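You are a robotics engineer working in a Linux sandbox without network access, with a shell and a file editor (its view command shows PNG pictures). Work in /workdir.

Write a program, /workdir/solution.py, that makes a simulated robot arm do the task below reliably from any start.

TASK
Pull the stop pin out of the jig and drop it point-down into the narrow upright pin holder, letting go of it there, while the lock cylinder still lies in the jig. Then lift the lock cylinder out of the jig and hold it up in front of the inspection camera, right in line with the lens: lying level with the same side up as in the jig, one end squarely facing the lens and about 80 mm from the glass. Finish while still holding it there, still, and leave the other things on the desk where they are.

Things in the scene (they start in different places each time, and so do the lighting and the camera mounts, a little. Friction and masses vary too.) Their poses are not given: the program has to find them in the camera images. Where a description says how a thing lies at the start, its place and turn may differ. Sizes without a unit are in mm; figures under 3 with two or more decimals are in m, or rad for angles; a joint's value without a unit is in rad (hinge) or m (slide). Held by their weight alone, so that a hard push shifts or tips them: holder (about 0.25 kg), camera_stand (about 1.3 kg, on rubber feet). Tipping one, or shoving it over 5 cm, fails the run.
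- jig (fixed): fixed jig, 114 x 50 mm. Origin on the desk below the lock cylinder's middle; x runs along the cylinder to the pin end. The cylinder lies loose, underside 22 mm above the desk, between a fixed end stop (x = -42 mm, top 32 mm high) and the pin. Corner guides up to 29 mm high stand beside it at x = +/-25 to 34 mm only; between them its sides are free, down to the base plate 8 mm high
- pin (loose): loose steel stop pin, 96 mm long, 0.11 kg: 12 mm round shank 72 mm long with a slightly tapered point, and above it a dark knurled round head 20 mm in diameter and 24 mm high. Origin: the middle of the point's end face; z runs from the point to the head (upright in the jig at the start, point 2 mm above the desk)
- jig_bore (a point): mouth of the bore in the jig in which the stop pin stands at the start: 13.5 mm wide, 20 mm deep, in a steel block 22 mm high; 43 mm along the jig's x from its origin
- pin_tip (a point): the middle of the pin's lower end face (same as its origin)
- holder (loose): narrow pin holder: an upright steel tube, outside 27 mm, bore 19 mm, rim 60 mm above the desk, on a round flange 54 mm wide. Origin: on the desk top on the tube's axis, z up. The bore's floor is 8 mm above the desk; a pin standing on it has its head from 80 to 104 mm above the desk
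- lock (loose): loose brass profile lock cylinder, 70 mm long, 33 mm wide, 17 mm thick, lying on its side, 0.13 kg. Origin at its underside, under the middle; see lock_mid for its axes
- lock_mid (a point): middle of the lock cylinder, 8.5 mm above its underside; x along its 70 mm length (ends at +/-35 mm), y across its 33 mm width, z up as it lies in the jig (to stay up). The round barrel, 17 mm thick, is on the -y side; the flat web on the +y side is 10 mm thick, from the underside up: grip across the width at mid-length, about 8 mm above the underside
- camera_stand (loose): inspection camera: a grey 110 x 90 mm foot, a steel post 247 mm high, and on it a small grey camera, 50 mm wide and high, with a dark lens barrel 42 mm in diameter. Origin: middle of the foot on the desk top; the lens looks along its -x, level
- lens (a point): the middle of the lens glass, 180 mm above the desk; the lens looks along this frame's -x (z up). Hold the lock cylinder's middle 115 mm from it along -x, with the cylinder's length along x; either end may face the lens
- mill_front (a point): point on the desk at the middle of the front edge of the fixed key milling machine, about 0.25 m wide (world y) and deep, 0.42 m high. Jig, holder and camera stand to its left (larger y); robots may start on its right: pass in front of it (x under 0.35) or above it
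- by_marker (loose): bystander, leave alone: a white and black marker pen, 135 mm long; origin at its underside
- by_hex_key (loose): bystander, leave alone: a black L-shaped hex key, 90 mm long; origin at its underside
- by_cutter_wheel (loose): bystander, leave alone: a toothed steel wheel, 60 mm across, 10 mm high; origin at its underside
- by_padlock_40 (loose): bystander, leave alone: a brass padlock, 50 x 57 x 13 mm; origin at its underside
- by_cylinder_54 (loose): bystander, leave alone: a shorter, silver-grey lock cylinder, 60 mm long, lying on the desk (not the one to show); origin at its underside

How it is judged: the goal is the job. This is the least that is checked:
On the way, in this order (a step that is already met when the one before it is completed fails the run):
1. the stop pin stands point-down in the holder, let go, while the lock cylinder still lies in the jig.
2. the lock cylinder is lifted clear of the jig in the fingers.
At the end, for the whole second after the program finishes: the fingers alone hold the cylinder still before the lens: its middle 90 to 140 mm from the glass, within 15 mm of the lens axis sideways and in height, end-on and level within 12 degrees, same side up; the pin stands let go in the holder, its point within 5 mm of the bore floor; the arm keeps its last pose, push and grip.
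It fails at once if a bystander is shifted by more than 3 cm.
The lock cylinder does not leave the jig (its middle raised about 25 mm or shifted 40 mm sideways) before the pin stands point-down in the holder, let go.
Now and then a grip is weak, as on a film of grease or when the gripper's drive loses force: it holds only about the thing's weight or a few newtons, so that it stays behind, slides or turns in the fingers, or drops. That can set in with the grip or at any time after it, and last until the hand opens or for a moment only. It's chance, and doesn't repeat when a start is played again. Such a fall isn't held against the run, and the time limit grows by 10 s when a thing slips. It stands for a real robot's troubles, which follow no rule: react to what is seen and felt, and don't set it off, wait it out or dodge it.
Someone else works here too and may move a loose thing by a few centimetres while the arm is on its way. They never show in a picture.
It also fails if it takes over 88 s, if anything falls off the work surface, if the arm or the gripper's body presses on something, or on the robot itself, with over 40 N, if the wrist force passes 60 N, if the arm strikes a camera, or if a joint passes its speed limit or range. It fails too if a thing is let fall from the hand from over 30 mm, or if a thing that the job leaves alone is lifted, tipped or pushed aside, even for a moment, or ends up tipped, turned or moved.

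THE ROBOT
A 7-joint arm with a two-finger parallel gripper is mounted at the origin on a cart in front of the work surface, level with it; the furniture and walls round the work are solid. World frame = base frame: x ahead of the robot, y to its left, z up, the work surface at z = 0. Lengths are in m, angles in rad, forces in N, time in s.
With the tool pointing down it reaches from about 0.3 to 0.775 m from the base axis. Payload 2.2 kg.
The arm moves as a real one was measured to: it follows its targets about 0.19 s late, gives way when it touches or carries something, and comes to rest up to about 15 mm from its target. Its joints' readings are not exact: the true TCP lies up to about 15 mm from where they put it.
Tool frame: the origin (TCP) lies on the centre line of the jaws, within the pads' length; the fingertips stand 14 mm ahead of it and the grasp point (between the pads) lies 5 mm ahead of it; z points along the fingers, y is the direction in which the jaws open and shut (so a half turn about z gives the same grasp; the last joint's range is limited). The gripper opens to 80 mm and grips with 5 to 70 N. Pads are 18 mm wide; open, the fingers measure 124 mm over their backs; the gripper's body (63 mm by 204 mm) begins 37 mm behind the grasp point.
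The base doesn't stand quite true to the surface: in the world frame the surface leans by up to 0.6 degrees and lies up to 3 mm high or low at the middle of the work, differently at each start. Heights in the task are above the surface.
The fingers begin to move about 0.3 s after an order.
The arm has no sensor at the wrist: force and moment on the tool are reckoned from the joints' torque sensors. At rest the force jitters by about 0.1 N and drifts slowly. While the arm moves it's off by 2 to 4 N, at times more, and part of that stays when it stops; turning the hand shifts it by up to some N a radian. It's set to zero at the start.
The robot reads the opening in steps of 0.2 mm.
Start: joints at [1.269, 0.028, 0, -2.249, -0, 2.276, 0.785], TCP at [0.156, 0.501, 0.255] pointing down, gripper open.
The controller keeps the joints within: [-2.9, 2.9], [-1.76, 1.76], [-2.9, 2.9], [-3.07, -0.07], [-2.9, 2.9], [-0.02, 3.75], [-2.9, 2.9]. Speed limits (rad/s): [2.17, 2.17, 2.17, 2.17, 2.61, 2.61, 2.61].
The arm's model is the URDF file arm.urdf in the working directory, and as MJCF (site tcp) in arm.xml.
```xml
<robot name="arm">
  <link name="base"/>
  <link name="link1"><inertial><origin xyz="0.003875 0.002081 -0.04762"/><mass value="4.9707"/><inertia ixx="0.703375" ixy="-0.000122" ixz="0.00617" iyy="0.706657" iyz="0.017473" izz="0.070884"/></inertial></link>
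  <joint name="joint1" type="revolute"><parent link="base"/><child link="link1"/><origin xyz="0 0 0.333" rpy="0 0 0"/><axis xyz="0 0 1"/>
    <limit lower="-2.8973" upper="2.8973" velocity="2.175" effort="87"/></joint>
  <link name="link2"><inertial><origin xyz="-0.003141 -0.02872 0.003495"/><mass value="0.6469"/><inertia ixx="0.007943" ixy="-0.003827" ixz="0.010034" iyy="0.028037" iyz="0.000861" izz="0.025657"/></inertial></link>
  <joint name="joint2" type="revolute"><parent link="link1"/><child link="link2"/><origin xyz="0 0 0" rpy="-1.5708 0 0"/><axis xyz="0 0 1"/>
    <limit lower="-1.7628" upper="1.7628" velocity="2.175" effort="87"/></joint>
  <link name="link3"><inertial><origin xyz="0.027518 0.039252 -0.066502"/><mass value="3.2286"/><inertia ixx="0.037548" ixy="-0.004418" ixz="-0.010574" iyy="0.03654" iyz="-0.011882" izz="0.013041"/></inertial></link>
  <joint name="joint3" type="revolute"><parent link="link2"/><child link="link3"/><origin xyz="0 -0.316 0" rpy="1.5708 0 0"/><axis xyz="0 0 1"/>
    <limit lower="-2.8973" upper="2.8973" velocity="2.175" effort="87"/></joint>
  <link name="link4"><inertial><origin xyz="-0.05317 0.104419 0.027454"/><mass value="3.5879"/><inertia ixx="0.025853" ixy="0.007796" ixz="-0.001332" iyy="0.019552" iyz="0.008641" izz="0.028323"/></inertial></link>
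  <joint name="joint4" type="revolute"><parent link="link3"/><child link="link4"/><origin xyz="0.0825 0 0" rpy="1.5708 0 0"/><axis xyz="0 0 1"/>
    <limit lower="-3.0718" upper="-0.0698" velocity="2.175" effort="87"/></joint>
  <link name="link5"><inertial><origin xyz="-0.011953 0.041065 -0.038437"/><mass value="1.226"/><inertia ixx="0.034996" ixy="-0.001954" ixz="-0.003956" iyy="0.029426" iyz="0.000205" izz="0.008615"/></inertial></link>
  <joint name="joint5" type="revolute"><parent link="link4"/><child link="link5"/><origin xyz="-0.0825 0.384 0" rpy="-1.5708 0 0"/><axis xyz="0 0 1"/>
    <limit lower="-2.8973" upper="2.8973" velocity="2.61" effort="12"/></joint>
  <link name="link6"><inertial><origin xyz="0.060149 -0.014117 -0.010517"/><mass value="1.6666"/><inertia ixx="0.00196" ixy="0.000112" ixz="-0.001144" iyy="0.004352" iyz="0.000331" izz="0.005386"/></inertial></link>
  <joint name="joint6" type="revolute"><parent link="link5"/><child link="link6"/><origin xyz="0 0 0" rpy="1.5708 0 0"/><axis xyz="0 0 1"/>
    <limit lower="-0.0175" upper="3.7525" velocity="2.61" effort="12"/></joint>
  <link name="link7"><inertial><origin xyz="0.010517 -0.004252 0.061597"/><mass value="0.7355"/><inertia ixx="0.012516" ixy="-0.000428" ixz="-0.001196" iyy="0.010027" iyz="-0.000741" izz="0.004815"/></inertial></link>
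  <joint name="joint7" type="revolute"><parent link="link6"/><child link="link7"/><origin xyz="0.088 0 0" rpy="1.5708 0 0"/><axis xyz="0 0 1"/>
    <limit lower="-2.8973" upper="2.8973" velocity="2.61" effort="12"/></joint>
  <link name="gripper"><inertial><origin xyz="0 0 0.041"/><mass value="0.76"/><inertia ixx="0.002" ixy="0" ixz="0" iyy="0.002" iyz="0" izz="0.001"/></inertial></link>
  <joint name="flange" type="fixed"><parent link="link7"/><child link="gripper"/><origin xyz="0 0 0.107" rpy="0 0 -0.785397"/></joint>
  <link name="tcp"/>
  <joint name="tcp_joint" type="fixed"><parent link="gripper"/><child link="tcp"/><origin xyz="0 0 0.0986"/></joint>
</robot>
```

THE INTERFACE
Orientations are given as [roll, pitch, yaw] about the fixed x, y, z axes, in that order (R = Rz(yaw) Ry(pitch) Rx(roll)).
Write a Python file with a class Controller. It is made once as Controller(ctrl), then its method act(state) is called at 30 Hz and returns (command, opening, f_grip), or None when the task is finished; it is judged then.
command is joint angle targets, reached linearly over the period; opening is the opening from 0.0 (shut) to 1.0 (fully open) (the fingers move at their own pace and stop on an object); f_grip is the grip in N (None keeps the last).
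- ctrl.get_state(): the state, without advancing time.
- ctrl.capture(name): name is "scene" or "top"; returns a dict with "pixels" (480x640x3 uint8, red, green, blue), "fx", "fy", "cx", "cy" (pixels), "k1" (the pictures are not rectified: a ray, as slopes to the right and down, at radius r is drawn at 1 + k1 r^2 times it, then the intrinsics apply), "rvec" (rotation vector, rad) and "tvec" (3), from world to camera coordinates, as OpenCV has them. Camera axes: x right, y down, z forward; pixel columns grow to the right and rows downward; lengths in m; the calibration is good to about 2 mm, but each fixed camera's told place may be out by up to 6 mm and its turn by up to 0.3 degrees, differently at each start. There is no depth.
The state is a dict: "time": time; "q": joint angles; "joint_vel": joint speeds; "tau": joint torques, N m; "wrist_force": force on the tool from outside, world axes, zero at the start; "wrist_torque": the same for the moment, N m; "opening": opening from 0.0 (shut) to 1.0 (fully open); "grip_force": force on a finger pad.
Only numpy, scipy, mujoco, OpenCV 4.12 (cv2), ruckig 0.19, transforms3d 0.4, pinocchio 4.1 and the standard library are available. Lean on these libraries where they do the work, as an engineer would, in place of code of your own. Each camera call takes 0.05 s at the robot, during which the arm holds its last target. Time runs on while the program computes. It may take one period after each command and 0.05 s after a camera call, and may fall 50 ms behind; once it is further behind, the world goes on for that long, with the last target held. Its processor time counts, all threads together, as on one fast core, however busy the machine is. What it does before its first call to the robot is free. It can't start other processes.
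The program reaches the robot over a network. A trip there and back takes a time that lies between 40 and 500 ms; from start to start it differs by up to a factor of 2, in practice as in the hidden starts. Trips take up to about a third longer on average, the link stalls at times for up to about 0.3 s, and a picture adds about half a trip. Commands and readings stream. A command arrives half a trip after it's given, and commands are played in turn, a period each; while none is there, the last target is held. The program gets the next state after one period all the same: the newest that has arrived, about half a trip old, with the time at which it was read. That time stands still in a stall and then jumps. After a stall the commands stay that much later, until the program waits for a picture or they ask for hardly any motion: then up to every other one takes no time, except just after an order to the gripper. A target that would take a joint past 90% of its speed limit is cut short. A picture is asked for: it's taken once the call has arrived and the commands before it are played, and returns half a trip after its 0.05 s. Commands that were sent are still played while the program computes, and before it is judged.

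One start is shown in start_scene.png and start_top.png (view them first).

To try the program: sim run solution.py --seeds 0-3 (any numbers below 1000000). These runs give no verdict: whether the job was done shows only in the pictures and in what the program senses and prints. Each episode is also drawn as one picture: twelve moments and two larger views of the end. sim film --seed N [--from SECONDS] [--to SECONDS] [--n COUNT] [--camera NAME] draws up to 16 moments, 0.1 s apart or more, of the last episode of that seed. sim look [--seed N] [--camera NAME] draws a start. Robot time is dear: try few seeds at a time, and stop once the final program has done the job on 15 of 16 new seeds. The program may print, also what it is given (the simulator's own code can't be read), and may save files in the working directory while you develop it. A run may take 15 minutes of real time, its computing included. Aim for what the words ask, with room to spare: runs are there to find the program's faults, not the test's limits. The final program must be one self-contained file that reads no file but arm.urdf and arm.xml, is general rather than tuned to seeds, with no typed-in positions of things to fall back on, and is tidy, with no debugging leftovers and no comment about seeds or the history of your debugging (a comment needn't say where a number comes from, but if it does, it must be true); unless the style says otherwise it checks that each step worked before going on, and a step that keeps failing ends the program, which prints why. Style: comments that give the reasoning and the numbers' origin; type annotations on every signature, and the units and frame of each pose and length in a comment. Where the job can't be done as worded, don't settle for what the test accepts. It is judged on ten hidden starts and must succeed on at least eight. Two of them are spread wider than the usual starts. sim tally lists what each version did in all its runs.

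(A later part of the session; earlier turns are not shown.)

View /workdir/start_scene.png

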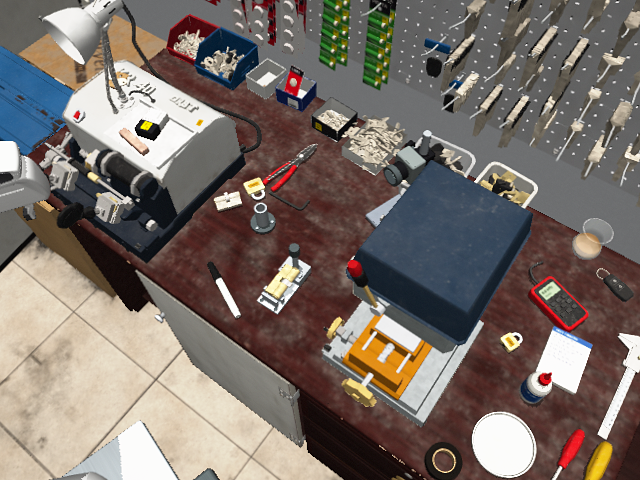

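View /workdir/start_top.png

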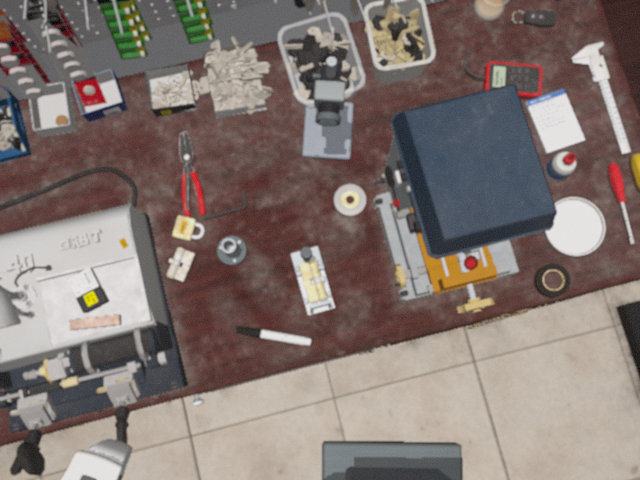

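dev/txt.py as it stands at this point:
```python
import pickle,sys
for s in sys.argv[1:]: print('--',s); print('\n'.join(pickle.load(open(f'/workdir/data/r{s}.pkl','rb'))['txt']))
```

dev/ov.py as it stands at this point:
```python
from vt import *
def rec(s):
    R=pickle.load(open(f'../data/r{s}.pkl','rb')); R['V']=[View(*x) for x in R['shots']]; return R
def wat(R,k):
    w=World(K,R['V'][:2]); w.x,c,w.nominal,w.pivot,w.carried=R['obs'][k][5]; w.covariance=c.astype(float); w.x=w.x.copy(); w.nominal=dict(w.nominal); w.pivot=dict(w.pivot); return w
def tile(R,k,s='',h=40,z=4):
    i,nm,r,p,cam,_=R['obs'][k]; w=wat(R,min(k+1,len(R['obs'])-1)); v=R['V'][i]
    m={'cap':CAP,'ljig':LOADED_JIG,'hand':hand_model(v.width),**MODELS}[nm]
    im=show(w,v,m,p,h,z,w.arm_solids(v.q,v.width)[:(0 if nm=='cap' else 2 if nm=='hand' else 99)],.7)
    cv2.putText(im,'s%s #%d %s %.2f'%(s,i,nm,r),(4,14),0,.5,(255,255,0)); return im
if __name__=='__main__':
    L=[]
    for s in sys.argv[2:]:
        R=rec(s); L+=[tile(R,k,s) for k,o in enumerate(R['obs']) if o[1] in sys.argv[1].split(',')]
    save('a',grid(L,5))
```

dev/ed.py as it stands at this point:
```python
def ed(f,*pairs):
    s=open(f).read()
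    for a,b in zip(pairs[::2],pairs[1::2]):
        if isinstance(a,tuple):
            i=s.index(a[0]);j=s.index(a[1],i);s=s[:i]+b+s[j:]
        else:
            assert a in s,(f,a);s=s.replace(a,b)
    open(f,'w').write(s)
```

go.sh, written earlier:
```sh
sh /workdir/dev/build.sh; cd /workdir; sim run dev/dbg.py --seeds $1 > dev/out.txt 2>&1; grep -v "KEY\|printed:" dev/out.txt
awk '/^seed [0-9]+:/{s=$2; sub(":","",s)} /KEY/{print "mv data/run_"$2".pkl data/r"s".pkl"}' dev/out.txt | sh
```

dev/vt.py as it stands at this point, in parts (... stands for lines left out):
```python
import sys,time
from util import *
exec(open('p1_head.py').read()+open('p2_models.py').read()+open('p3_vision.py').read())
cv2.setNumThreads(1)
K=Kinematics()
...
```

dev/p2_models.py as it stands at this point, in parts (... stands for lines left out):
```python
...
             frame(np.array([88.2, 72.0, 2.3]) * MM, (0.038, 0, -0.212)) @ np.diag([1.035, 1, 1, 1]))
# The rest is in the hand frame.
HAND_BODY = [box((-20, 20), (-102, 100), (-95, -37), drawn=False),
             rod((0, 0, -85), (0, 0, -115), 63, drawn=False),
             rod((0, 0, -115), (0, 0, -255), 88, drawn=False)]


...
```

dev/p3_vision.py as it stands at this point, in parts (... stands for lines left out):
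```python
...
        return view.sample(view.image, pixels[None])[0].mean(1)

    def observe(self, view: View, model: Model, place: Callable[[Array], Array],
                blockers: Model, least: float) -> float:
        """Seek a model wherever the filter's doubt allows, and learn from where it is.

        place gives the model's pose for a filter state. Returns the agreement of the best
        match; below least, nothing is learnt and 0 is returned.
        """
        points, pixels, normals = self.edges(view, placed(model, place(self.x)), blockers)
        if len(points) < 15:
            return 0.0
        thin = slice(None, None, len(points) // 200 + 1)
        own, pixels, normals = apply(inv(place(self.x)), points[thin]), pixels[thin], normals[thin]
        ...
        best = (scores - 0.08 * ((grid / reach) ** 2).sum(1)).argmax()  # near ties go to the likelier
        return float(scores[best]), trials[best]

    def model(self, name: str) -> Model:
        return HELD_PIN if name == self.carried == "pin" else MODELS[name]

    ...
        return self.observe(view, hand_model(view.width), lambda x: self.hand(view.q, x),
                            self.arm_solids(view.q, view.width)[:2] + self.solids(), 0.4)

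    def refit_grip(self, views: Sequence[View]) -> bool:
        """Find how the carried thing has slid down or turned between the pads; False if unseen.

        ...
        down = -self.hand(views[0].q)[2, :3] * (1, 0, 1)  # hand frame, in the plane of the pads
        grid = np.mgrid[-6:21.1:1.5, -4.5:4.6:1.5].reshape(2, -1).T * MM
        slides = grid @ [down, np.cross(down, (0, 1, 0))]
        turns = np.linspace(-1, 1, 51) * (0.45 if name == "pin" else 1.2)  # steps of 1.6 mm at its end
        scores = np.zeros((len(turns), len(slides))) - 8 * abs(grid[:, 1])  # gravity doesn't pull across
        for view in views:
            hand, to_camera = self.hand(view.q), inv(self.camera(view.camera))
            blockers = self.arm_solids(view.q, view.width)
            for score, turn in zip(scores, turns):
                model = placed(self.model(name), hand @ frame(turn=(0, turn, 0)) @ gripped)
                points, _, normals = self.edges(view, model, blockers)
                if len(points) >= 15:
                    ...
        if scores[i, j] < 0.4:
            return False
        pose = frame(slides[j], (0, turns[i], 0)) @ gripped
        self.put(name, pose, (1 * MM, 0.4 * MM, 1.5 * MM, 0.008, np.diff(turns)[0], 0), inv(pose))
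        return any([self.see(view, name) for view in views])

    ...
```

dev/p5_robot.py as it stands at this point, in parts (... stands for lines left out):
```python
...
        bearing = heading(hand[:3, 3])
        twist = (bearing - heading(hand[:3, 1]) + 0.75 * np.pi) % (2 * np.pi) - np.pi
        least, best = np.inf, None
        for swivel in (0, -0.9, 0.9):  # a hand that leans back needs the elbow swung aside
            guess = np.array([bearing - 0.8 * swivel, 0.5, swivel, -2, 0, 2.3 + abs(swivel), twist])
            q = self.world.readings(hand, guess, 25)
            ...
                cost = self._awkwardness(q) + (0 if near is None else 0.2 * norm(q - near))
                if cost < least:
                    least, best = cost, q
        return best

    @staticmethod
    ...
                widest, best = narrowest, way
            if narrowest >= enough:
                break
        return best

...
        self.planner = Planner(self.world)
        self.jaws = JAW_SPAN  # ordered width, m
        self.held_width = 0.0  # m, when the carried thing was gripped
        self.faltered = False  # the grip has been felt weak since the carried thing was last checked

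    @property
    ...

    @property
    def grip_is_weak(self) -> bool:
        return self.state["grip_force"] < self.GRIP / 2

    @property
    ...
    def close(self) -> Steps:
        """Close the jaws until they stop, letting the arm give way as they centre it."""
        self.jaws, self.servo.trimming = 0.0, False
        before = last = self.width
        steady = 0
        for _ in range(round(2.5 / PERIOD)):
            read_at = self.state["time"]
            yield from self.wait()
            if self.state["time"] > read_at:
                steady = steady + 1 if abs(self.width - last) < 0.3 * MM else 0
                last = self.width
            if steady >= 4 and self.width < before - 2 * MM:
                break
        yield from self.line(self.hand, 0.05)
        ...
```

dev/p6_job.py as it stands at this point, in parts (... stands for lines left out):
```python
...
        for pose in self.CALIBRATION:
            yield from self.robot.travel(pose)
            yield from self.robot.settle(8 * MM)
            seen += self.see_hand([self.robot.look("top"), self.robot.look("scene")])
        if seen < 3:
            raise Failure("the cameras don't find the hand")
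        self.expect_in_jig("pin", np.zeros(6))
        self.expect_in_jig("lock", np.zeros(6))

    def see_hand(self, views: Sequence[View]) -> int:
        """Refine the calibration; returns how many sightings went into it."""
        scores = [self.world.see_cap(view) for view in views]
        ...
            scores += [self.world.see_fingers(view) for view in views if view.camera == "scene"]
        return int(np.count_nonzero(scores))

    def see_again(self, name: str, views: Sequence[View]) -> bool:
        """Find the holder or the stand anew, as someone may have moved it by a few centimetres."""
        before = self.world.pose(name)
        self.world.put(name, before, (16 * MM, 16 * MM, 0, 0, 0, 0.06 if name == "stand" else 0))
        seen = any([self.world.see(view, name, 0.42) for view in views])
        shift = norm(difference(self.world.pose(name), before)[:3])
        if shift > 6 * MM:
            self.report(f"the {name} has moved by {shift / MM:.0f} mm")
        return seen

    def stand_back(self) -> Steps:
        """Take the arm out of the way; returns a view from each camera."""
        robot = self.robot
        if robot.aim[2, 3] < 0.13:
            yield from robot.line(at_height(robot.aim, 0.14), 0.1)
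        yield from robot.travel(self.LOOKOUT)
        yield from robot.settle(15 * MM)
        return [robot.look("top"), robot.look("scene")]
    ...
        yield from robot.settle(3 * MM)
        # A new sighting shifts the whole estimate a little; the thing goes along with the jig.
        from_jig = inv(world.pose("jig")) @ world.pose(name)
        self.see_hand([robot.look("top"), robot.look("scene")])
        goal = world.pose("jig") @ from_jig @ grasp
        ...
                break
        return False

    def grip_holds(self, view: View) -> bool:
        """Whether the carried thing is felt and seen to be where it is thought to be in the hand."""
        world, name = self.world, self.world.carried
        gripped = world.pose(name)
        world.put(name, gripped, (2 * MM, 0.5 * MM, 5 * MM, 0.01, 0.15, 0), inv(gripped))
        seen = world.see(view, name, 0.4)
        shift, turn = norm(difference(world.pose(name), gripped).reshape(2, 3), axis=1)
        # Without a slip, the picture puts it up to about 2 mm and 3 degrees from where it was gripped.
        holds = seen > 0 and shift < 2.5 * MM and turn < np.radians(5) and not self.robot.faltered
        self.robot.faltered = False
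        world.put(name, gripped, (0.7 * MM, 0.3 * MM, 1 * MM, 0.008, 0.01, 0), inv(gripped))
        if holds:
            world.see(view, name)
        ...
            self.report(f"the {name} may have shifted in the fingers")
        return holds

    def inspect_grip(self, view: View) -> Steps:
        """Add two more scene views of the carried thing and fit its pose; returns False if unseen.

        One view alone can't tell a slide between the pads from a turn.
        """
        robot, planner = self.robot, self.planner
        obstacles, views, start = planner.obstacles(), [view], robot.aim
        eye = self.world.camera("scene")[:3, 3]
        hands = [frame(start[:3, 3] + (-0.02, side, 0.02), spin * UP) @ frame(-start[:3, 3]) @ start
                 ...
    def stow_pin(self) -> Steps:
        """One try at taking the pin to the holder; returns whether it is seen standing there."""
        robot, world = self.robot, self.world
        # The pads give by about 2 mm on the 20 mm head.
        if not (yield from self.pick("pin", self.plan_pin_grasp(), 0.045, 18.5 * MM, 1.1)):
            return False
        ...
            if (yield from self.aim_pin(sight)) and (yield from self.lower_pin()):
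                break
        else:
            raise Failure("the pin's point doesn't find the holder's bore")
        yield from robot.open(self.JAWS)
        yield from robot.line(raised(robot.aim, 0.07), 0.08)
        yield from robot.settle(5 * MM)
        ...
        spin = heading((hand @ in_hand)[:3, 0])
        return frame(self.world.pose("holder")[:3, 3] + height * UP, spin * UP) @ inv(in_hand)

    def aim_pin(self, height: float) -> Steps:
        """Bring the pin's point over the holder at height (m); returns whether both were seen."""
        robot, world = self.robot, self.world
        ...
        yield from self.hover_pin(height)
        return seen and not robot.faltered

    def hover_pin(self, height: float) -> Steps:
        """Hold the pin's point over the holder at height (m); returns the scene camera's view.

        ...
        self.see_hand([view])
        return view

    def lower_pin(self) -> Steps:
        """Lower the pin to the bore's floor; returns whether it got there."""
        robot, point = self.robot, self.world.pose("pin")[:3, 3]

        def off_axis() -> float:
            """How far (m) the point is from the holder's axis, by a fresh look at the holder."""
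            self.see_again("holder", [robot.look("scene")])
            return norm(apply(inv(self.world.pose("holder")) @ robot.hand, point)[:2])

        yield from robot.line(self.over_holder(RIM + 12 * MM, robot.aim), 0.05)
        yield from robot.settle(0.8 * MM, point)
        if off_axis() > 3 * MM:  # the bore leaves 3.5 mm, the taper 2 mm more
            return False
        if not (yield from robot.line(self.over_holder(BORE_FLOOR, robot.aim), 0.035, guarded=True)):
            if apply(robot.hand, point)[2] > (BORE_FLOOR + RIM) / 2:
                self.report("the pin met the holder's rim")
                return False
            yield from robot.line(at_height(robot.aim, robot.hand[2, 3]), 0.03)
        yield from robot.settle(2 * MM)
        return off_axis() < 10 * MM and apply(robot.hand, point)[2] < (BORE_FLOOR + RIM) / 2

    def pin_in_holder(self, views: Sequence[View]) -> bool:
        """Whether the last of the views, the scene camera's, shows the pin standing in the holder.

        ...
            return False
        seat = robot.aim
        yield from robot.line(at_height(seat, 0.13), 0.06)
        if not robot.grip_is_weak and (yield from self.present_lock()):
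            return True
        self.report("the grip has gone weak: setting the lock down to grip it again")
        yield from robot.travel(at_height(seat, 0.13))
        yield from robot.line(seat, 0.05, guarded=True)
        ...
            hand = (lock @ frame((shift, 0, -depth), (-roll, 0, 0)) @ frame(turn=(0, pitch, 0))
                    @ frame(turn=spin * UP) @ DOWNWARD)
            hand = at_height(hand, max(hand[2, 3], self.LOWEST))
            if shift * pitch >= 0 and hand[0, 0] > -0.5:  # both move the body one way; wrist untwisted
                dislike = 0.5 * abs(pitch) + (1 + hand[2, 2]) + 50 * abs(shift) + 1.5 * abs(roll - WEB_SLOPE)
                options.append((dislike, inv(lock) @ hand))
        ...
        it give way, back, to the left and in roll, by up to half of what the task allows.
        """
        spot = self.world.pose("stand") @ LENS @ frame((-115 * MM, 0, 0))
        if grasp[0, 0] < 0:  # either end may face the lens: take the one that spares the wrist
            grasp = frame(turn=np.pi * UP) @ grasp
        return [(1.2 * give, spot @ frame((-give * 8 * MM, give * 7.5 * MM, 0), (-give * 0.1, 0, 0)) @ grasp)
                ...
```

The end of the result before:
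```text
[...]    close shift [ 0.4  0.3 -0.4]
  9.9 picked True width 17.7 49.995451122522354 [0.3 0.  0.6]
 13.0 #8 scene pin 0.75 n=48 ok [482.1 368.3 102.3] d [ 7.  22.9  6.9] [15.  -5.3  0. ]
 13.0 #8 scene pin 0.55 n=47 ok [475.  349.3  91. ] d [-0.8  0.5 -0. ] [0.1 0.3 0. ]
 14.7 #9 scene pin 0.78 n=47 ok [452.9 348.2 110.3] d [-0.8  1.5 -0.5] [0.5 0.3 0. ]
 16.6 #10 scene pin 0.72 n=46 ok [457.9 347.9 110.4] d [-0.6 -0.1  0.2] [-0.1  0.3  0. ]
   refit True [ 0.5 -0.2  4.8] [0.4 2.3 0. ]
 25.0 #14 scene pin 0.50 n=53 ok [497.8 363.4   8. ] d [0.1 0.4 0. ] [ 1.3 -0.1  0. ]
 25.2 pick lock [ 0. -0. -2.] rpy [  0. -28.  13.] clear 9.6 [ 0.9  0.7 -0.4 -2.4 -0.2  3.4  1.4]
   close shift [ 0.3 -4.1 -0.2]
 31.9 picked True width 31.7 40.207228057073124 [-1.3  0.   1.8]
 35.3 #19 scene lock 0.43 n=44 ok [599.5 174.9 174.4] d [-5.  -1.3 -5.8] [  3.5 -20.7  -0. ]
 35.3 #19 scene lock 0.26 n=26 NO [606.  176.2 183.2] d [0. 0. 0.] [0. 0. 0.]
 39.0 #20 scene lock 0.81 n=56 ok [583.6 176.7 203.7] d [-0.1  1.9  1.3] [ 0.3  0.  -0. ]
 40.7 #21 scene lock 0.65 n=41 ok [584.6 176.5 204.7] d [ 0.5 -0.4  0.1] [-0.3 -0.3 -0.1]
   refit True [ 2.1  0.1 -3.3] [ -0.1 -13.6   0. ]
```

```bash
cd /workdir/dev; python txt.py 96 78 105 | grep  "cap\|stand\|hand\|--" | grep -v "#[0-7] "; python -c "
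from ov import *
L=[]
for s in (62,96,78,105,84):
  R=rec(s);k=[k for k,o in enumerate(R['obs']) if o[0]==8 and o[1]=='pin'][0];w=wat(R,k);v=R['V'][8]
  L.append(show(w,v,placed(MODELS['pin'],w.pose('pin'))+[x for x in hand_model(v.width) if not(x.is_round and x.drawn)],w.hand(v.q),20,8,[],.7))
R=rec(105);L+=[tile(R,k,105,32,5) for k,o in enumerate(R['obs']) if o[1]=='lock' or (o[1]=='hand' and o[0]>12)][:5]
Pl=[]
for s in (105,78):
  g=rec(s)['log'];t=np.array([l[0]['time'] for l in g])
  Pl+=[plot([(t,np.array([l[0]['wrist_force'][j] for l in g])) for j in range(3)]+[(t,np.array([l[0]['grip_force']/10 for l in g]))],1600,160,str(s)),plot([(t,np.clip([1e3*(l[2]-l[3])[j,3] for l in g],-5,5)) for j in range(3)],1600,120)]
save('a',np.vstack([grid(L,5)]+Pl))"
```

View /workdir/dev/a.png

```text
-- 96
 13.8 #8 scene cap 0.93 n=111 ok [342.  315.4 389.2] d [-0.2  0.2 -0.1] [-0.  0.  0.]
 19.2 #11 scene cap 0.91 n=111 ok [345.  320.3 395.8] d [-0.2  0.2 -0.1] [-0.  0.  0.]
 25.9 ** the pin stands in the holder
 26.0 #15 top stand 0.76 n=194 ok [719.5 233.9   0. ] d [0. 0. 0.] [0.  0.  0.2]
 31.2 #16 top cap 0.40 n=109 NO [322.1 272.6 303.7] d [0. 0. 0.] [0. 0. 0.]
 31.4 #17 scene cap 0.26 n=109 NO [322.1 272.6 303.7] d [0. 0. 0.] [0. 0. 0.]
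 31.4 #17 scene hand 0.59 n=63 ok [429.8 327.7 110.1] d [-2.9 -0.8 -1.9] [-0.1  0.5  0. ]
 42.1 #18 top cap 0.96 n=90 ok [683.6 155.2 367.7] d [-0.   0.3 -0.2] [-0.  0.  0.]
 42.2 #19 scene cap 0.51 n=95 NO [683.6 155.2 367.7] d [0. 0. 0.] [0. 0. 0.]
 42.1 #18 top stand 0.50 n=36 ok [776.9 218.9   0. ] d [ 58.5 -14.7   0. ] [0.  0.  5.6]
 42.2 #19 scene stand 0.06 n=19 NO [776.9 218.9   0. ] d [0. 0. 0.] [0. 0. 0.]
 42.2 ** the stand has moved by 60 mm
-- 78
 14.6 #8 scene cap 0.87 n=111 ok [409.3 321.1 388.9] d [-0.3  0.6 -0.4] [ 0. -0.  0.]
 19.8 #11 scene cap 0.89 n=109 ok [402.7 323.5 399.9] d [-0.1  0.2 -0.1] [-0.  0.  0.]
 24.5 ** the pin stands in the holder
 24.6 #15 top stand 0.70 n=148 ok [780.8 190.7   0. ] d [-0.1  0.1  0. ] [ 0.   0.  -0.5]
 28.3 #16 top cap 0.73 n=111 ok [526.9 326.5 340.5] d [-0.1  0.2 -0.2] [-0.  0.  0.]
 28.4 #17 scene cap 0.94 n=89 ok [526.9 326.6 340.4] d [-0.   0.1 -0.1] [-0. -0.  0.]
 28.4 #17 scene hand 0.57 n=116 ok [501.3 302.8 114.9] d [ 0.  -0.2  0.1] [0.  0.  0.1]
 34.8 #18 top cap 0.84 n=110 ok [628.3 215.8 401. ] d [-0.1  0.5 -0.2] [0. 0. 0.]
 34.9 #19 scene cap 0.89 n=89 ok [628.1 215.9 401. ] d [-0.2  0.1  0. ] [ 0. -0.  0.]
 34.8 #18 top stand 0.44 n=156 ok [778.2 194.4   0. ] d [-1.3  3.6  0. ] [ 0.   0.  -5.6]
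 34.9 #19 scene stand 0.22 n=125 NO [778.2 194.4   0. ] d [0. 0. 0.] [0. 0. 0.]
 36.0 #20 top cap 0.81 n=110 ok [638.8 211.5 405.8] d [-0.   0.1  0. ] [-0.  0.  0.]
 36.1 #21 scene cap 0.94 n=88 ok [638.7 211.6 405.8] d [-0.1  0.1  0. ] [ 0. -0.  0.]
 36.0 #20 top stand 0.45 n=101 ok [779.3 190.4   0. ] d [ 1.3 -4.2  0. ] [0.  0.  5.8]
 36.1 #21 scene stand 0.31 n=145 NO [779.3 190.4   0. ] d [0. 0. 0.] [0. 0. 0.]
 37.2 #22 top cap 0.86 n=110 ok [626.1 215.8 400.9] d [-0.   0.1  0. ] [-0.  0.  0.]
 37.3 #23 scene cap 0.90 n=89 ok [626.2 215.7 401. ] d [ 0. -0. -0.] [0. 0. 0.]
 37.2 #22 top stand 0.41 n=163 NO [779.3 190.4   0. ] d [0. 0. 0.] [0. 0. 0.]
 37.3 #23 scene stand 0.27 n=122 NO [779.3 190.4   0. ] d [0. 0. 0.] [0. 0. 0.]
-- 105
 13.0 #8 scene cap 0.89 n=112 ok [403.8 293.1 389.6] d [-0. -0.  0.] [-0. -0.  0.]
 18.3 #11 scene cap 0.85 n=110 ok [430.6 316.4 396. ] d [-0.  -0.  -0.1] [-0.  0.  0.]
 25.0 ** the pin stands in the holder
 25.2 #15 top stand 0.73 n=148 ok [759.1 201.8   0. ] d [-0.3 -0.   0. ] [0.  0.  0.2]
 28.6 #16 top cap 0.93 n=140 ok [349.1 190.3 265.9] d [ 0.4 -0.3 -0.1] [ 0.  -0.1 -0.1]
 28.7 #17 scene cap 0.80 n=119 ok [349.  190.4 265.7] d [-0.1  0.1 -0.1] [ 0. -0.  0.]
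 28.7 #17 scene hand 0.82 n=32 ok [504.3 266.2 116.7] d [-0.1  0.1 -0.1] [-0.1  0.   0.2]
 35.2 #18 top cap 0.94 n=140 ok [441.4 114.3 327.2] d [-0.3 -0.1 -0.2] [ 0. -0. -0.]
 35.3 #19 scene cap 0.90 n=123 ok [441.6 114.4 327.4] d [ 0.2  0.2 -0. ] [-0. -0.  0.]
 35.2 #18 top stand 0.74 n=148 ok [759.6 201.5   0. ] d [-0.1  0.1  0. ] [0.  0.  0.2]
 35.3 #19 scene stand 0.65 n=180 ok [759.6 201.5   0. ] d [ 0.  -0.1  0. ] [0. 0. 0.]
 43.1 #22 top cap 0.91 n=136 ok [408.1 119.2 277.5] d [-0.1 -0.1 -0.2] [ 0. -0. -0.]
 43.3 #23 scene cap 0.89 n=126 ok [408.  119.2 277. ] d [-0.  -0.1 -0. ] [ 0. -0. -0.]
 43.1 #22 top stand 0.73 n=148 ok [760.3 201.2   0. ] d [-0.1 -0.1  0. ] [ 0.   0.  -0.1]
 43.3 #23 scene stand 0.64 n=136 ok [760.3 201.2   0. ] d [ 0. -0.  0.] [ 0.  0. -0.]
```

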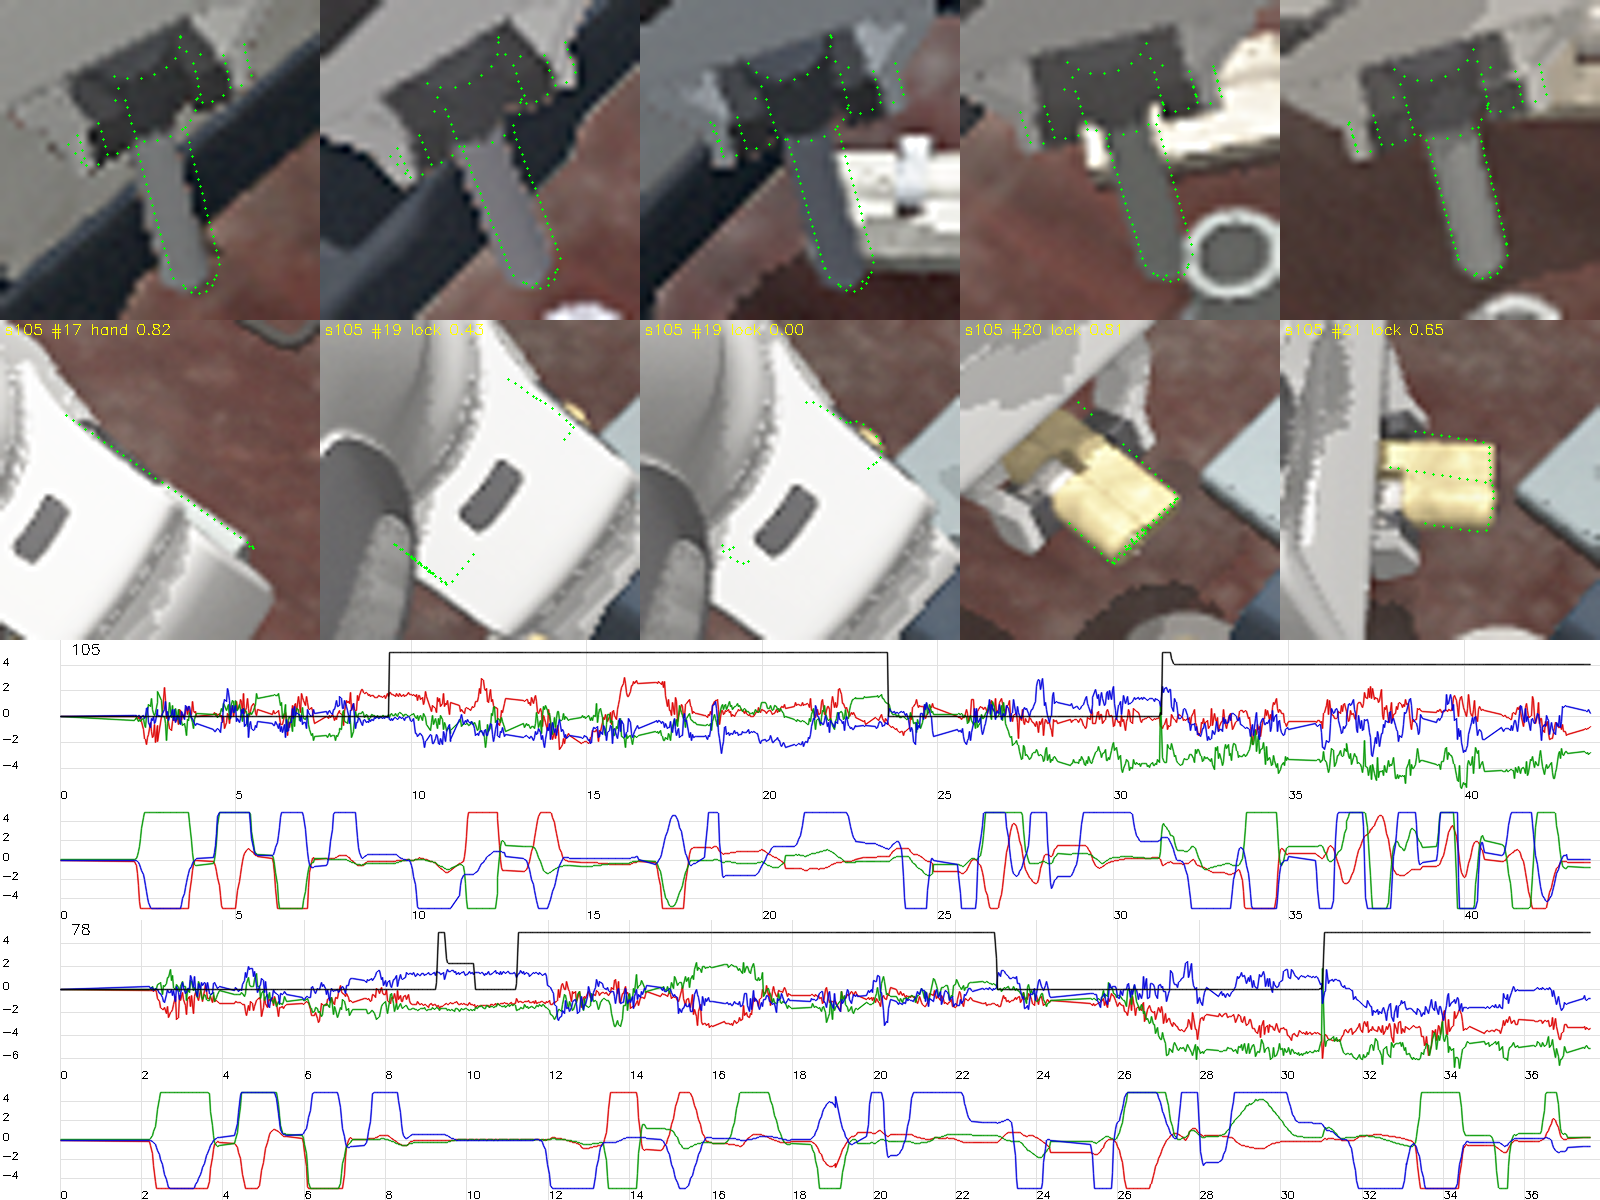

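```bash
cd /workdir/dev; python - <<'E'
from ed import ed
ed('p2_models.py','''             rod((0, 0, -115), (0, 0, -255)''','''             box((-32, 32), (0, 90), (-156, -118), drawn=False),  # link 7's handle
             rod((0, 0, -115), (0, 0, -275)''','rod((0, 0, -85), (0, 0, -115), 63','rod((0, 0, -85), (0, 0, -115), 63')
ed('p3_vision.py',
'blockers: Model, least: float) -> float:','blockers: Model, least: float, fewest: int = 15) -> float:',
'match; below least, nothing is learnt and 0 is returned.','match; below least, or with under fewest edge points in sight, it learns nothing and returns 0.',
'        if len(points) < 15:\n            return 0.0','        if len(points) < fewest:\n            return 0.0',
('    def model(self','    def refit_grip'),'''    def blockers(self, view: View, name: str) -> Model:
        """All that may hide the named thing in this view."""
        return self.arm_solids(view.q, view.width) + self.solids(name)

    def see(self, view: View, name: str, least: float = 0.35, fewest: int = 15) -> float:
        """Observe a thing, on the desk or in the hand."""
        def place(x: Array) -> Array:
            return self.hand(view.q, x) @ self.pose(name, x) if name == self.carried else self.pose(name, x)

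        model = HELD_PIN if name == self.carried == "pin" else MODELS[name]
        return self.observe(view, model, place, self.blockers(view, name), least, fewest)

    def see_hand(self, views: Sequence[View]) -> int:
        """Observe wrist cap and fingers in views of one posture; returns the number of sightings."""
        # Constant offsets leave up to 2 mm unexplained between postures, so they may wander.
        self.covariance[:7, :7] += 0.0012 ** 2 * np.eye(7)
        q, width = views[0].q, views[0].width
        scores = [self.observe(view, CAP, partial(self.link, view.q, "link6"), [], 0.6) for view in views]
        blockers = self.arm_solids(q, width)[:2] + self.solids()
        if self.carried:
            blockers += placed(MODELS[self.carried], self.hand(q) @ self.pose(self.carried))
        scores += [self.observe(view, hand_model(width), partial(self.hand, view.q), blockers, 0.45, 45)
                   for view in views if view.camera == "scene"]
        return int(np.count_nonzero(scores))

''',
'''        turns = np.linspace(-1, 1, 51) * (0.45 if name == "pin" else 1.2)  # steps of 1.6 mm at its end''','''        turns = np.linspace(-1.2, 1.2, 51)  # steps of 1.7 mm at the lock's ends''',
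'placed(self.model(name), hand','placed(MODELS[name], hand',
'np.diff(turns)[0], 0)','0.05, 0)')
ed('p5_robot.py',
('        for swivel in (0, -0.9','        return best'),'''        # A hand that leans back needs the elbow swung aside.
        guesses = [np.array([bearing - 0.8 * swivel, 0.5, swivel, -2, 0, 2.3 + abs(swivel), twist])
                   for swivel in (0, -0.9, 0.9)]
        for guess in guesses if near is None else [*guesses, near]:
            q = self.world.readings(hand, guess, 25)
            if norm(difference(hand, self.world.hand(q))) < 0.5 * MM:
                if guess is guesses[0] and self._awkwardness(q) < 0.2:
                    return q
                cost = self._awkwardness(q) + (0 if near is None else 0.2 * norm(q - near))
                if cost < least:
                    least, best = cost, q
''',
'''        return self.state["grip_force"] < self.GRIP / 2''','''        """A sound grip keeps its force to within 1 N; a sag of a fifth has let the lock turn."""
        return self.state["grip_force"] < self.firm_force - 3''',
'''        self.faltered = False  #''','''        self.firm_force = 0.0  # N, the most that this grip reached
        self.faltered = False  #''',
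'        steady = 0\n','        steady, self.firm_force = 0, 0.0\n',
'''                last = self.width
            if steady >= 4''','''                last = self.width
                self.firm_force = np.clip(self.state["grip_force"], self.firm_force, self.GRIP)
            if steady >= 4''')
ed('p6_job.py',('    def see_hand(','    def stand_back'),'''    def see_again(self, name: str, views: Sequence[View]) -> bool:
        """Find the holder or the stand anew, as someone may have moved it by a few centimetres."""
        world, seen = self.world, False
        spread = np.array([MM, MM, 0, 0, 0, 0.004 if name == "stand" else 0])
        for view in views:
            before = world.pose(name)
            # A new place is believed only if much is in sight there and it fits clearly better.
            unmoved = world.match(view, placed(MODELS[name], before), world.blockers(view, name))
            world.put(name, before, 16 * spread)
            if world.see(view, name, max(0.45, unmoved + 0.15), fewest=80):
                self.report(f"the {name} has moved by {norm(difference(world.pose(name), before)[:3]) / MM:.0f} mm")
            world.put(name, world.pose(name), 2 * spread)
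            seen |= world.see(view, name, 0.42, fewest=50) > 0
        return seen

''','self.see_hand(','self.world.see_hand(',
('    def grip_holds(','    def inspect_grip'),'''    def grip_holds(self, view: View) -> bool:
        """Whether the carried lock is felt and seen to be where it is thought to be in the hand."""
        world, gripped = self.world, self.world.pose("lock")
        world.put("lock", gripped, (2 * MM, 1 * MM, 4 * MM, 0.02, 0.15, 0))
        seen = world.see(view, "lock", 0.45, fewest=35)
        shift, turn = norm(difference(world.pose("lock"), gripped).reshape(2, 3), axis=1)
        world.put("lock", gripped, np.zeros(6))
        # Without a slip, a picture puts it up to about 2 mm and 3 degrees from where it was gripped.
        return seen > 0 and shift < 3.5 * MM and turn < np.radians(5) and not self.robot.faltered

''',
'two more scene views of the carried thing','two more scene views of the carried lock',
'''        obstacles, views, start =''','''        self.report("taking a closer look at the lock in the fingers")
        robot.faltered = False
        obstacles, views, start =''',
('''        # The pads give by about 2 mm on''','''        else:
            raise Failure("the pin's point'''),'''        hangs_plumb = world.pose("pin")[2, 2] > 0.98  # as it does if it is gripped standing
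        # The pads give by about 2 mm on the 20 mm head.
        if not (yield from self.pick("pin", self.plan_pin_grasp(), 0.045, 18.5 * MM, 1.1)):
            return False
        # At these heights the scene camera sees the point clear of the rim, each time before
        # another background.
        for height in RIM + (35 + 12 * np.arange(self.TRIES)) * MM:
            yield from robot.line(at_height(robot.aim, height + norm(world.pose("pin")[:3, 3])), 0.06)
            if (yield from self.aim_pin(height, hangs_plumb)):
                if (yield from self.lower_pin()):
                    break
                hangs_plumb = False
''',
('    def aim_pin(','    def hover_pin'),'''    def aim_pin(self, height: float, hangs_plumb: bool) -> Steps:
        """Sight the pin with its point at height (m), then bring that to just over the bore's mouth.

        Returns whether it is seen to be there.
        """
        robot = self.robot
        view = yield from self.hover_pin(height)
        if not self.see_again("holder", [view]):  # perhaps it has been moved behind the hand
            yield from robot.line(raised(robot.aim, 0.1), 0.1)
            yield from robot.settle(10 * MM)
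            self.see_again("holder", [robot.look("scene")])
            return False
        self.sight_pin(view, hangs_plumb)
        if self.off_axis() > 6 * MM:
            self.sight_pin((yield from self.hover_pin(height)), hangs_plumb)
        yield from robot.line(self.over_holder(RIM + 12 * MM, robot.aim), 0.05)
        yield from robot.settle(0.8 * MM, self.world.pose("pin")[:3, 3])
        self.see_again("holder", [robot.look("scene")])
        return self.off_axis() < 3 * MM  # the bore leaves 3.5 mm, the taper 2 mm more

    def sight_pin(self, view: View, hangs_plumb: bool) -> None:
        """Correct the pin's pose in the hand from a view.

        A slide down between the pads looks the same as a turn towards the camera. A pin that
        hangs plumb can only have slid; in any other it is the turn that is in doubt.
        """
        world, gripped = self.world, self.world.pose("pin")
        hand = inv(gripped)  # pin frame
        pivot = frame(hand[:3, 3], (heading(hand[:3, 1]) - np.pi / 2) * UP)  # y along the jaws' axis
        slide, turn = (6 * MM, 0.01) if hangs_plumb else (1.5 * MM, 0.05)
        world.put("pin", gripped, (0.5 * MM, 0.7 * MM, slide, 0.01, turn, 0), pivot)
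        world.see(view, "pin", 0.45)
        if hangs_plumb and inv(world.pose("pin"))[2, 3] < 79 * MM:  # it can't slide up: that was clutter
            world.put("pin", gripped, np.zeros(6))

    def off_axis(self) -> float:
        """How far (m) the carried pin's point is from the holder's axis."""
        return norm((inv(self.world.pose("holder")) @ self.robot.hand @ self.world.pose("pin"))[:2, 3])

''',
('    def lower_pin(','    def pin_in_holder'),'''    def lower_pin(self) -> Steps:
        """Lower the pin to the bore's floor; returns whether it got there."""
        robot, world = self.robot, self.world
        if (yield from robot.line(self.over_holder(BORE_FLOOR, robot.aim), 0.035, guarded=True)):
            yield from robot.settle(2 * MM)
        else:
            yield from robot.line(at_height(robot.aim, robot.hand[2, 3]), 0.03)  # stop pushing
        height = (robot.hand @ world.pose("pin"))[2, 3]
        if height > (BORE_FLOOR + RIM) / 2:
            self.report("the pin met the holder's rim")  # which tells how far down its point hangs
            world.put("pin", world.pose("pin") @ frame((RIM - height) * UP), np.zeros(6))
            return False
        self.see_again("holder", [robot.look("scene")])
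        return self.off_axis() < 10 * MM

''',
'hand[0, 0] > -0.5:  # both','hand[1, 1] < 0.2:  # both',
'if grasp[0, 0] < 0:','if grasp[1, 1] > 0:',
'''        if not robot.grip_is_weak and (yield from self.present_lock()):
            return True
''','''        if not robot.grip_is_weak:
            self.see_again("stand", [robot.look("top")])  # at the lens the arm may hide it
            if (yield from self.present_lock()):
                return True
''')
E
for s in 62 96 18; do sh go.sh $s; done;  python txt.py 62 96 18| grep  "pick\|scene lock\|scene pin\|close\|refit\|scene hand"
```

```text
seed 62: ran (51.27 s, 4.23 s of it while the program computed)
  peaks (forces smoothed over 0.04 s; joint_speed as a share of its limit): {'wrist_N': 7.6, 'joint_speed': 0.59}; upsets: ['holder was moved 25 mm at 4.9 s']
      9.6 s  poor grip on the pin: 18.2 mm, 18 N
     14.5 s  the holder has moved by 25 mm
     22.1 s  the pin stands in the holder
     35.9 s  taking a closer look at the lock in the fingers
     49.9 s  the lock's middle is held at [-124.   11.   -0.] mm in the lens's frame
seed 62 drawn, picture: /workdir/pics/film_45_62.png
1 run
seed 96: ran (39.36 s, 3.59 s of it while the program computed)
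  peaks (forces smoothed over 0.04 s; joint_speed as a share of its limit): {'wrist_N': 2.5, 'joint_speed': 0.46}
     20.5 s  the pin stands in the holder
     31.5 s  taking a closer look at the lock in the fingers
     38.0 s  the lock's middle is held at [-115.    1.    1.] mm in the lens's frame
seed 96 drawn, picture: /workdir/pics/film_46_96.png
1 run
seed 18: ran (38.55 s, 3.49 s of it while the program computed)
  peaks (forces smoothed over 0.04 s; joint_speed as a share of its limit): {'wrist_N': 2.77, 'joint_speed': 0.59}; upsets: ['holder was moved 35 mm at 6.9 s']
     13.3 s  the holder has moved by 34 mm
     19.1 s  the pin stands in the holder
     29.5 s  taking a closer look at the lock in the fingers
     37.2 s  the lock's middle is held at [-115.   -0.   -1.] mm in the lens's frame
seed 18 drawn, picture: /workdir/pics/film_47_18.png
1 run
  4.1 #3 scene hand 0.51 n=106 ok [395.9 331.3 276.4] d [-0.9  2.7  0.8] [ 0.7  0.2 -0.3]
  5.7 #5 scene hand 0.56 n=137 ok [420.2 220.6 169.5] d [0.  0.1 0. ] [ 0.1 -0.  -0.1]
  5.7 pick pin [ 0.  0. 83.] rpy [ 0.   0.  62.3] clear 82.4 [ 0.5  0.5 -0.  -2.1 -0.   2.6  0.2]
  7.2 #7 scene hand 0.61 n=61 ok [520.5 269.4 128.9] d [0.  0.5 0.3] [ 0.1 -0.  -0. ]
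   close shift [ 0.3  0.4 -0.2]
   close shift [-0.2 -0.1 -0.2]
 11.5 picked True width 17.7 49.98313173651695 [0.3 0.  1. ]
 14.5 #8 scene hand 0.48 n=100 ok [452.1 396.8 178.8] d [-0.4  0.8  0.1] [ 0.1  0.  -0. ]
 14.5 #8 scene pin 0.74 n=49 ok [450.  397.8  95.2] d [-2.2  0.7  0.2] [0.2 0.7 0. ]
 15.5 #9 scene hand 0.49 n=99 ok [429.6 391.4 179.4] d [-0.2  0.5  0.1] [ 0.1  0.  -0. ]
 15.5 #9 scene pin 0.69 n=48 ok [428.6 391.9  95.1] d [-0.3  0.1 -0.3] [0.  0.1 0. ]
 22.1 #12 scene pin 0.64 n=53 ok [429.3 393.    8. ] d [0.1 0.  0. ] [-0.3  0.1  0. ]
 22.3 pick lock [0. 0. 0.] rpy [-22.    0.    2.3] clear 10.9 [ 0.6  0.6 -0.  -2.  -0.5  2.4  1.7]
 27.1 #15 scene hand 0.65 n=87 ok [476.5 300.9 111.5] d [-0.2  0.  -0.1] [ 0.  0. -0.]
   close shift [ 0.6 -1.8 -0. ]
 30.3 picked True width 31.4 49.98854099525602 [-0.6  0.   2. ]
 35.9 #18 scene hand 0.45 n=85 NO [619.5 131.2 180.9] d [0. 0. 0.] [0. 0. 0.]
 35.9 #18 scene lock 0.61 n=60 ok [621.2 129.1 176.3] d [ 2.2 -1.1 -2.8] [-0.3 -0.6  0.1]
 35.9 ** taking a closer look at the lock in the fingers
 35.9 #18 scene lock 0.61 n=60 ok [621.1 128.9 177. ] d [0.4 0.1 0.2] [-0.1  0.9 -0.5]
 39.3 #19 scene lock 0.69 n=62 ok [603.5 123.7 196.2] d [-0.3  0.1 -0. ] [ 0.1  0.2 -0.1]
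 43.9 #20 scene lock 0.44 n=46 ok [605.7 126.  197.2] d [-0.  -0.2  0. ] [-0.1  0.  -0.1]
   refit True [1.4 0.  2.6] [-0.1  1.4 -0. ]
 49.6 #22 scene hand 0.43 n=93 NO [619.8 131.3 183.8] d [0. 0. 0.] [0. 0. 0.]
  4.3 #3 scene hand 0.60 n=108 ok [395.2 331.1 276.6] d [-1.4  1.5  0.2] [ 0.4  0.4 -0.2]
  6.0 #5 scene hand 0.48 n=126 ok [420.4 220.2 169.8] d [-0.1  0.   0. ] [ 0.1  0.  -0.1]
  6.0 pick pin [ 0. -0. 83.] rpy [ 0.   0.  60.2] clear 49.9 [ 0.6  0.5 -0.  -2.1 -0.   2.6  0.3]
  7.6 #7 scene hand 0.61 n=59 ok [494.  324.8 129. ] d [ 0.7 -0.1  0.2] [ 0.  -0.1  0. ]
   close shift [0.7 0.3 0.1]
 10.5 picked True width 17.7 49.92175463587046 [-0.   0.   0.4]
 13.8 #8 scene hand 0.52 n=89 ok [406.  375.9 179. ] d [-0.   0.4  0.1] [ 0.1  0.  -0. ]
 13.8 #8 scene pin 0.74 n=48 ok [404.3 376.5  96.2] d [-1.8  0.4  0.3] [0.1 0.4 0. ]
 20.5 #11 scene pin 0.64 n=53 ok [407.2 373.9   8. ] d [-0.2 -0.3  0. ] [-1.   0.8  0. ]
 20.7 pick lock [ 5.  0. -2.] rpy [ 0.  28.  30.2] clear 3.6 [ 0.6  0.7  0.  -1.7  0.   2.   0.8]
 24.6 #14 scene hand 0.57 n=114 ok [461.7 306.1 117.1] d [ 0.1 -0.1  0. ] [ 0.  -0.   0.1]
   close shift [-0.  -0.7  0.1]
 27.9 picked True width 31.6 49.99526208077189 [0.9 0.  1.8]
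 31.5 #17 scene hand 0.61 n=53 ok [567.8 218.4 180.2] d [ 0.4 -0.8 -0.5] [-0.1 -0.   0.1]
 31.5 #17 scene lock 0.00 n=0 NO [562.8 217.9 180.2] d [0. 0. 0.] [0. 0. 0.]
 31.5 ** taking a closer look at the lock in the fingers
 31.5 #17 scene lock 0.84 n=23 ok [562.6 218.4 183.9] d [-0.4  0.5  0.9] [-0.   1.5 -0.1]
 33.5 #18 scene lock 0.78 n=62 ok [544.5 214.3 203.3] d [-0.2  0.4 -0.3] [ 1.5 -0.9  0. ]
 35.1 #19 scene lock 0.76 n=71 ok [546.9 213.  203. ] d [-0.1  0.2 -0.2] [-0.2 -0.   0. ]
   refit True [-2.4 -0.5 -4.3] [ 0.1 19.3  0. ]
 37.7 #21 scene hand 0.00 n=0 NO [566.9 218.9 176.1] d [0. 0. 0.] [0. 0. 0.]
  4.6 #3 scene hand 0.56 n=112 ok [396.3 331.5 275. ] d [-0.9  1.8  0.4] [ 0.4  0.2 -0.1]
  6.3 #5 scene hand 0.57 n=131 ok [419.8 221.3 170.1] d [-0.1  0.4  0. ] [0.1 0.  0. ]
  6.3 pick pin [ 0. -0. 83.] rpy [ 0.   0.  60.1] clear 13.6 [ 0.3  0.4 -0.  -2.2 -0.   2.6  0. ]
  8.0 #7 scene hand 0.52 n=57 ok [534.7 163.2 129.1] d [0.3 0.3 0.2] [ 0.  -0.1  0. ]
   close shift [ 0.4  0.4 -0.4]
 10.4 picked True width 17.7 49.82799030840397 [-0.3  0.   0.8]
 13.3 #8 scene hand 0.48 n=68 ok [603.7 286.4 178.2] d [0.5 0.1 0.2] [ 0.  -0.1  0. ]
 13.3 #8 scene pin 0.56 n=48 ok [602.8 286.6  94.3] d [-0.6  0.5  0.1] [0.1 0.1 0. ]
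 14.3 #9 scene hand 0.48 n=72 ok [634.5 301.9 178.3] d [0.3 0.1 0.2] [ 0.  -0.1  0. ]
 14.3 #9 scene pin 0.85 n=49 ok [633.8 302.   93.4] d [-0.3  0.2 -1. ] [0. 0. 0.]
 19.1 #12 scene pin 0.62 n=53 ok [632.6 302.    8. ] d [0.1 0.3 0. ] [ 0.4 -0.1  0. ]
 19.2 pick lock [ 0.  0. -2.] rpy [ -7.    0.  -29.9] clear 35.7 [ 0.4  0.5 -0.  -2.2 -0.2  2.6  1.8]
 21.8 #15 scene hand 0.00 n=0 NO [501.5 192.2 117.8] d [0. 0. 0.] [0. 0. 0.]
   close shift [ 0.1 -0.2 -0. ]
 25.0 picked True width 31.6 49.98930394775698 [-0.3  0.   0.8]
 29.5 #18 scene hand 0.43 n=53 NO [616.  188.9 176.4] d [0. 0. 0.] [0. 0. 0.]
 29.5 #18 scene lock 0.59 n=43 ok [614.1 189.3 178.2] d [-1.6  0.6  0.6] [  1.3 -16.6  -0.1]
 29.5 ** taking a closer look at the lock in the fingers
 29.5 #18 scene lock 0.67 n=24 ok [610.6 189.5 183.8] d [0.  0.3 0.5] [-0.   1.6 -0.3]
 31.5 #19 scene lock 0.69 n=47 ok [591.  186.3 206.4] d [-0.2 -0.1 -0.1] [ 0.4 -0.4  0. ]
 33.3 #20 scene lock 0.75 n=42 ok [593.8 184.3 205.8] d [-0.4  0.3 -0.3] [ 0.2 -0.   0. ]
   refit True [-4.2 -0.3 -6. ] [ 0.  26.8  0. ]
 36.9 #22 scene hand 0.63 n=61 ok [618.2 188.4 170.2] d [ 0.5 -0.5 -0.1] [-0.  -0.1  0.1]
```

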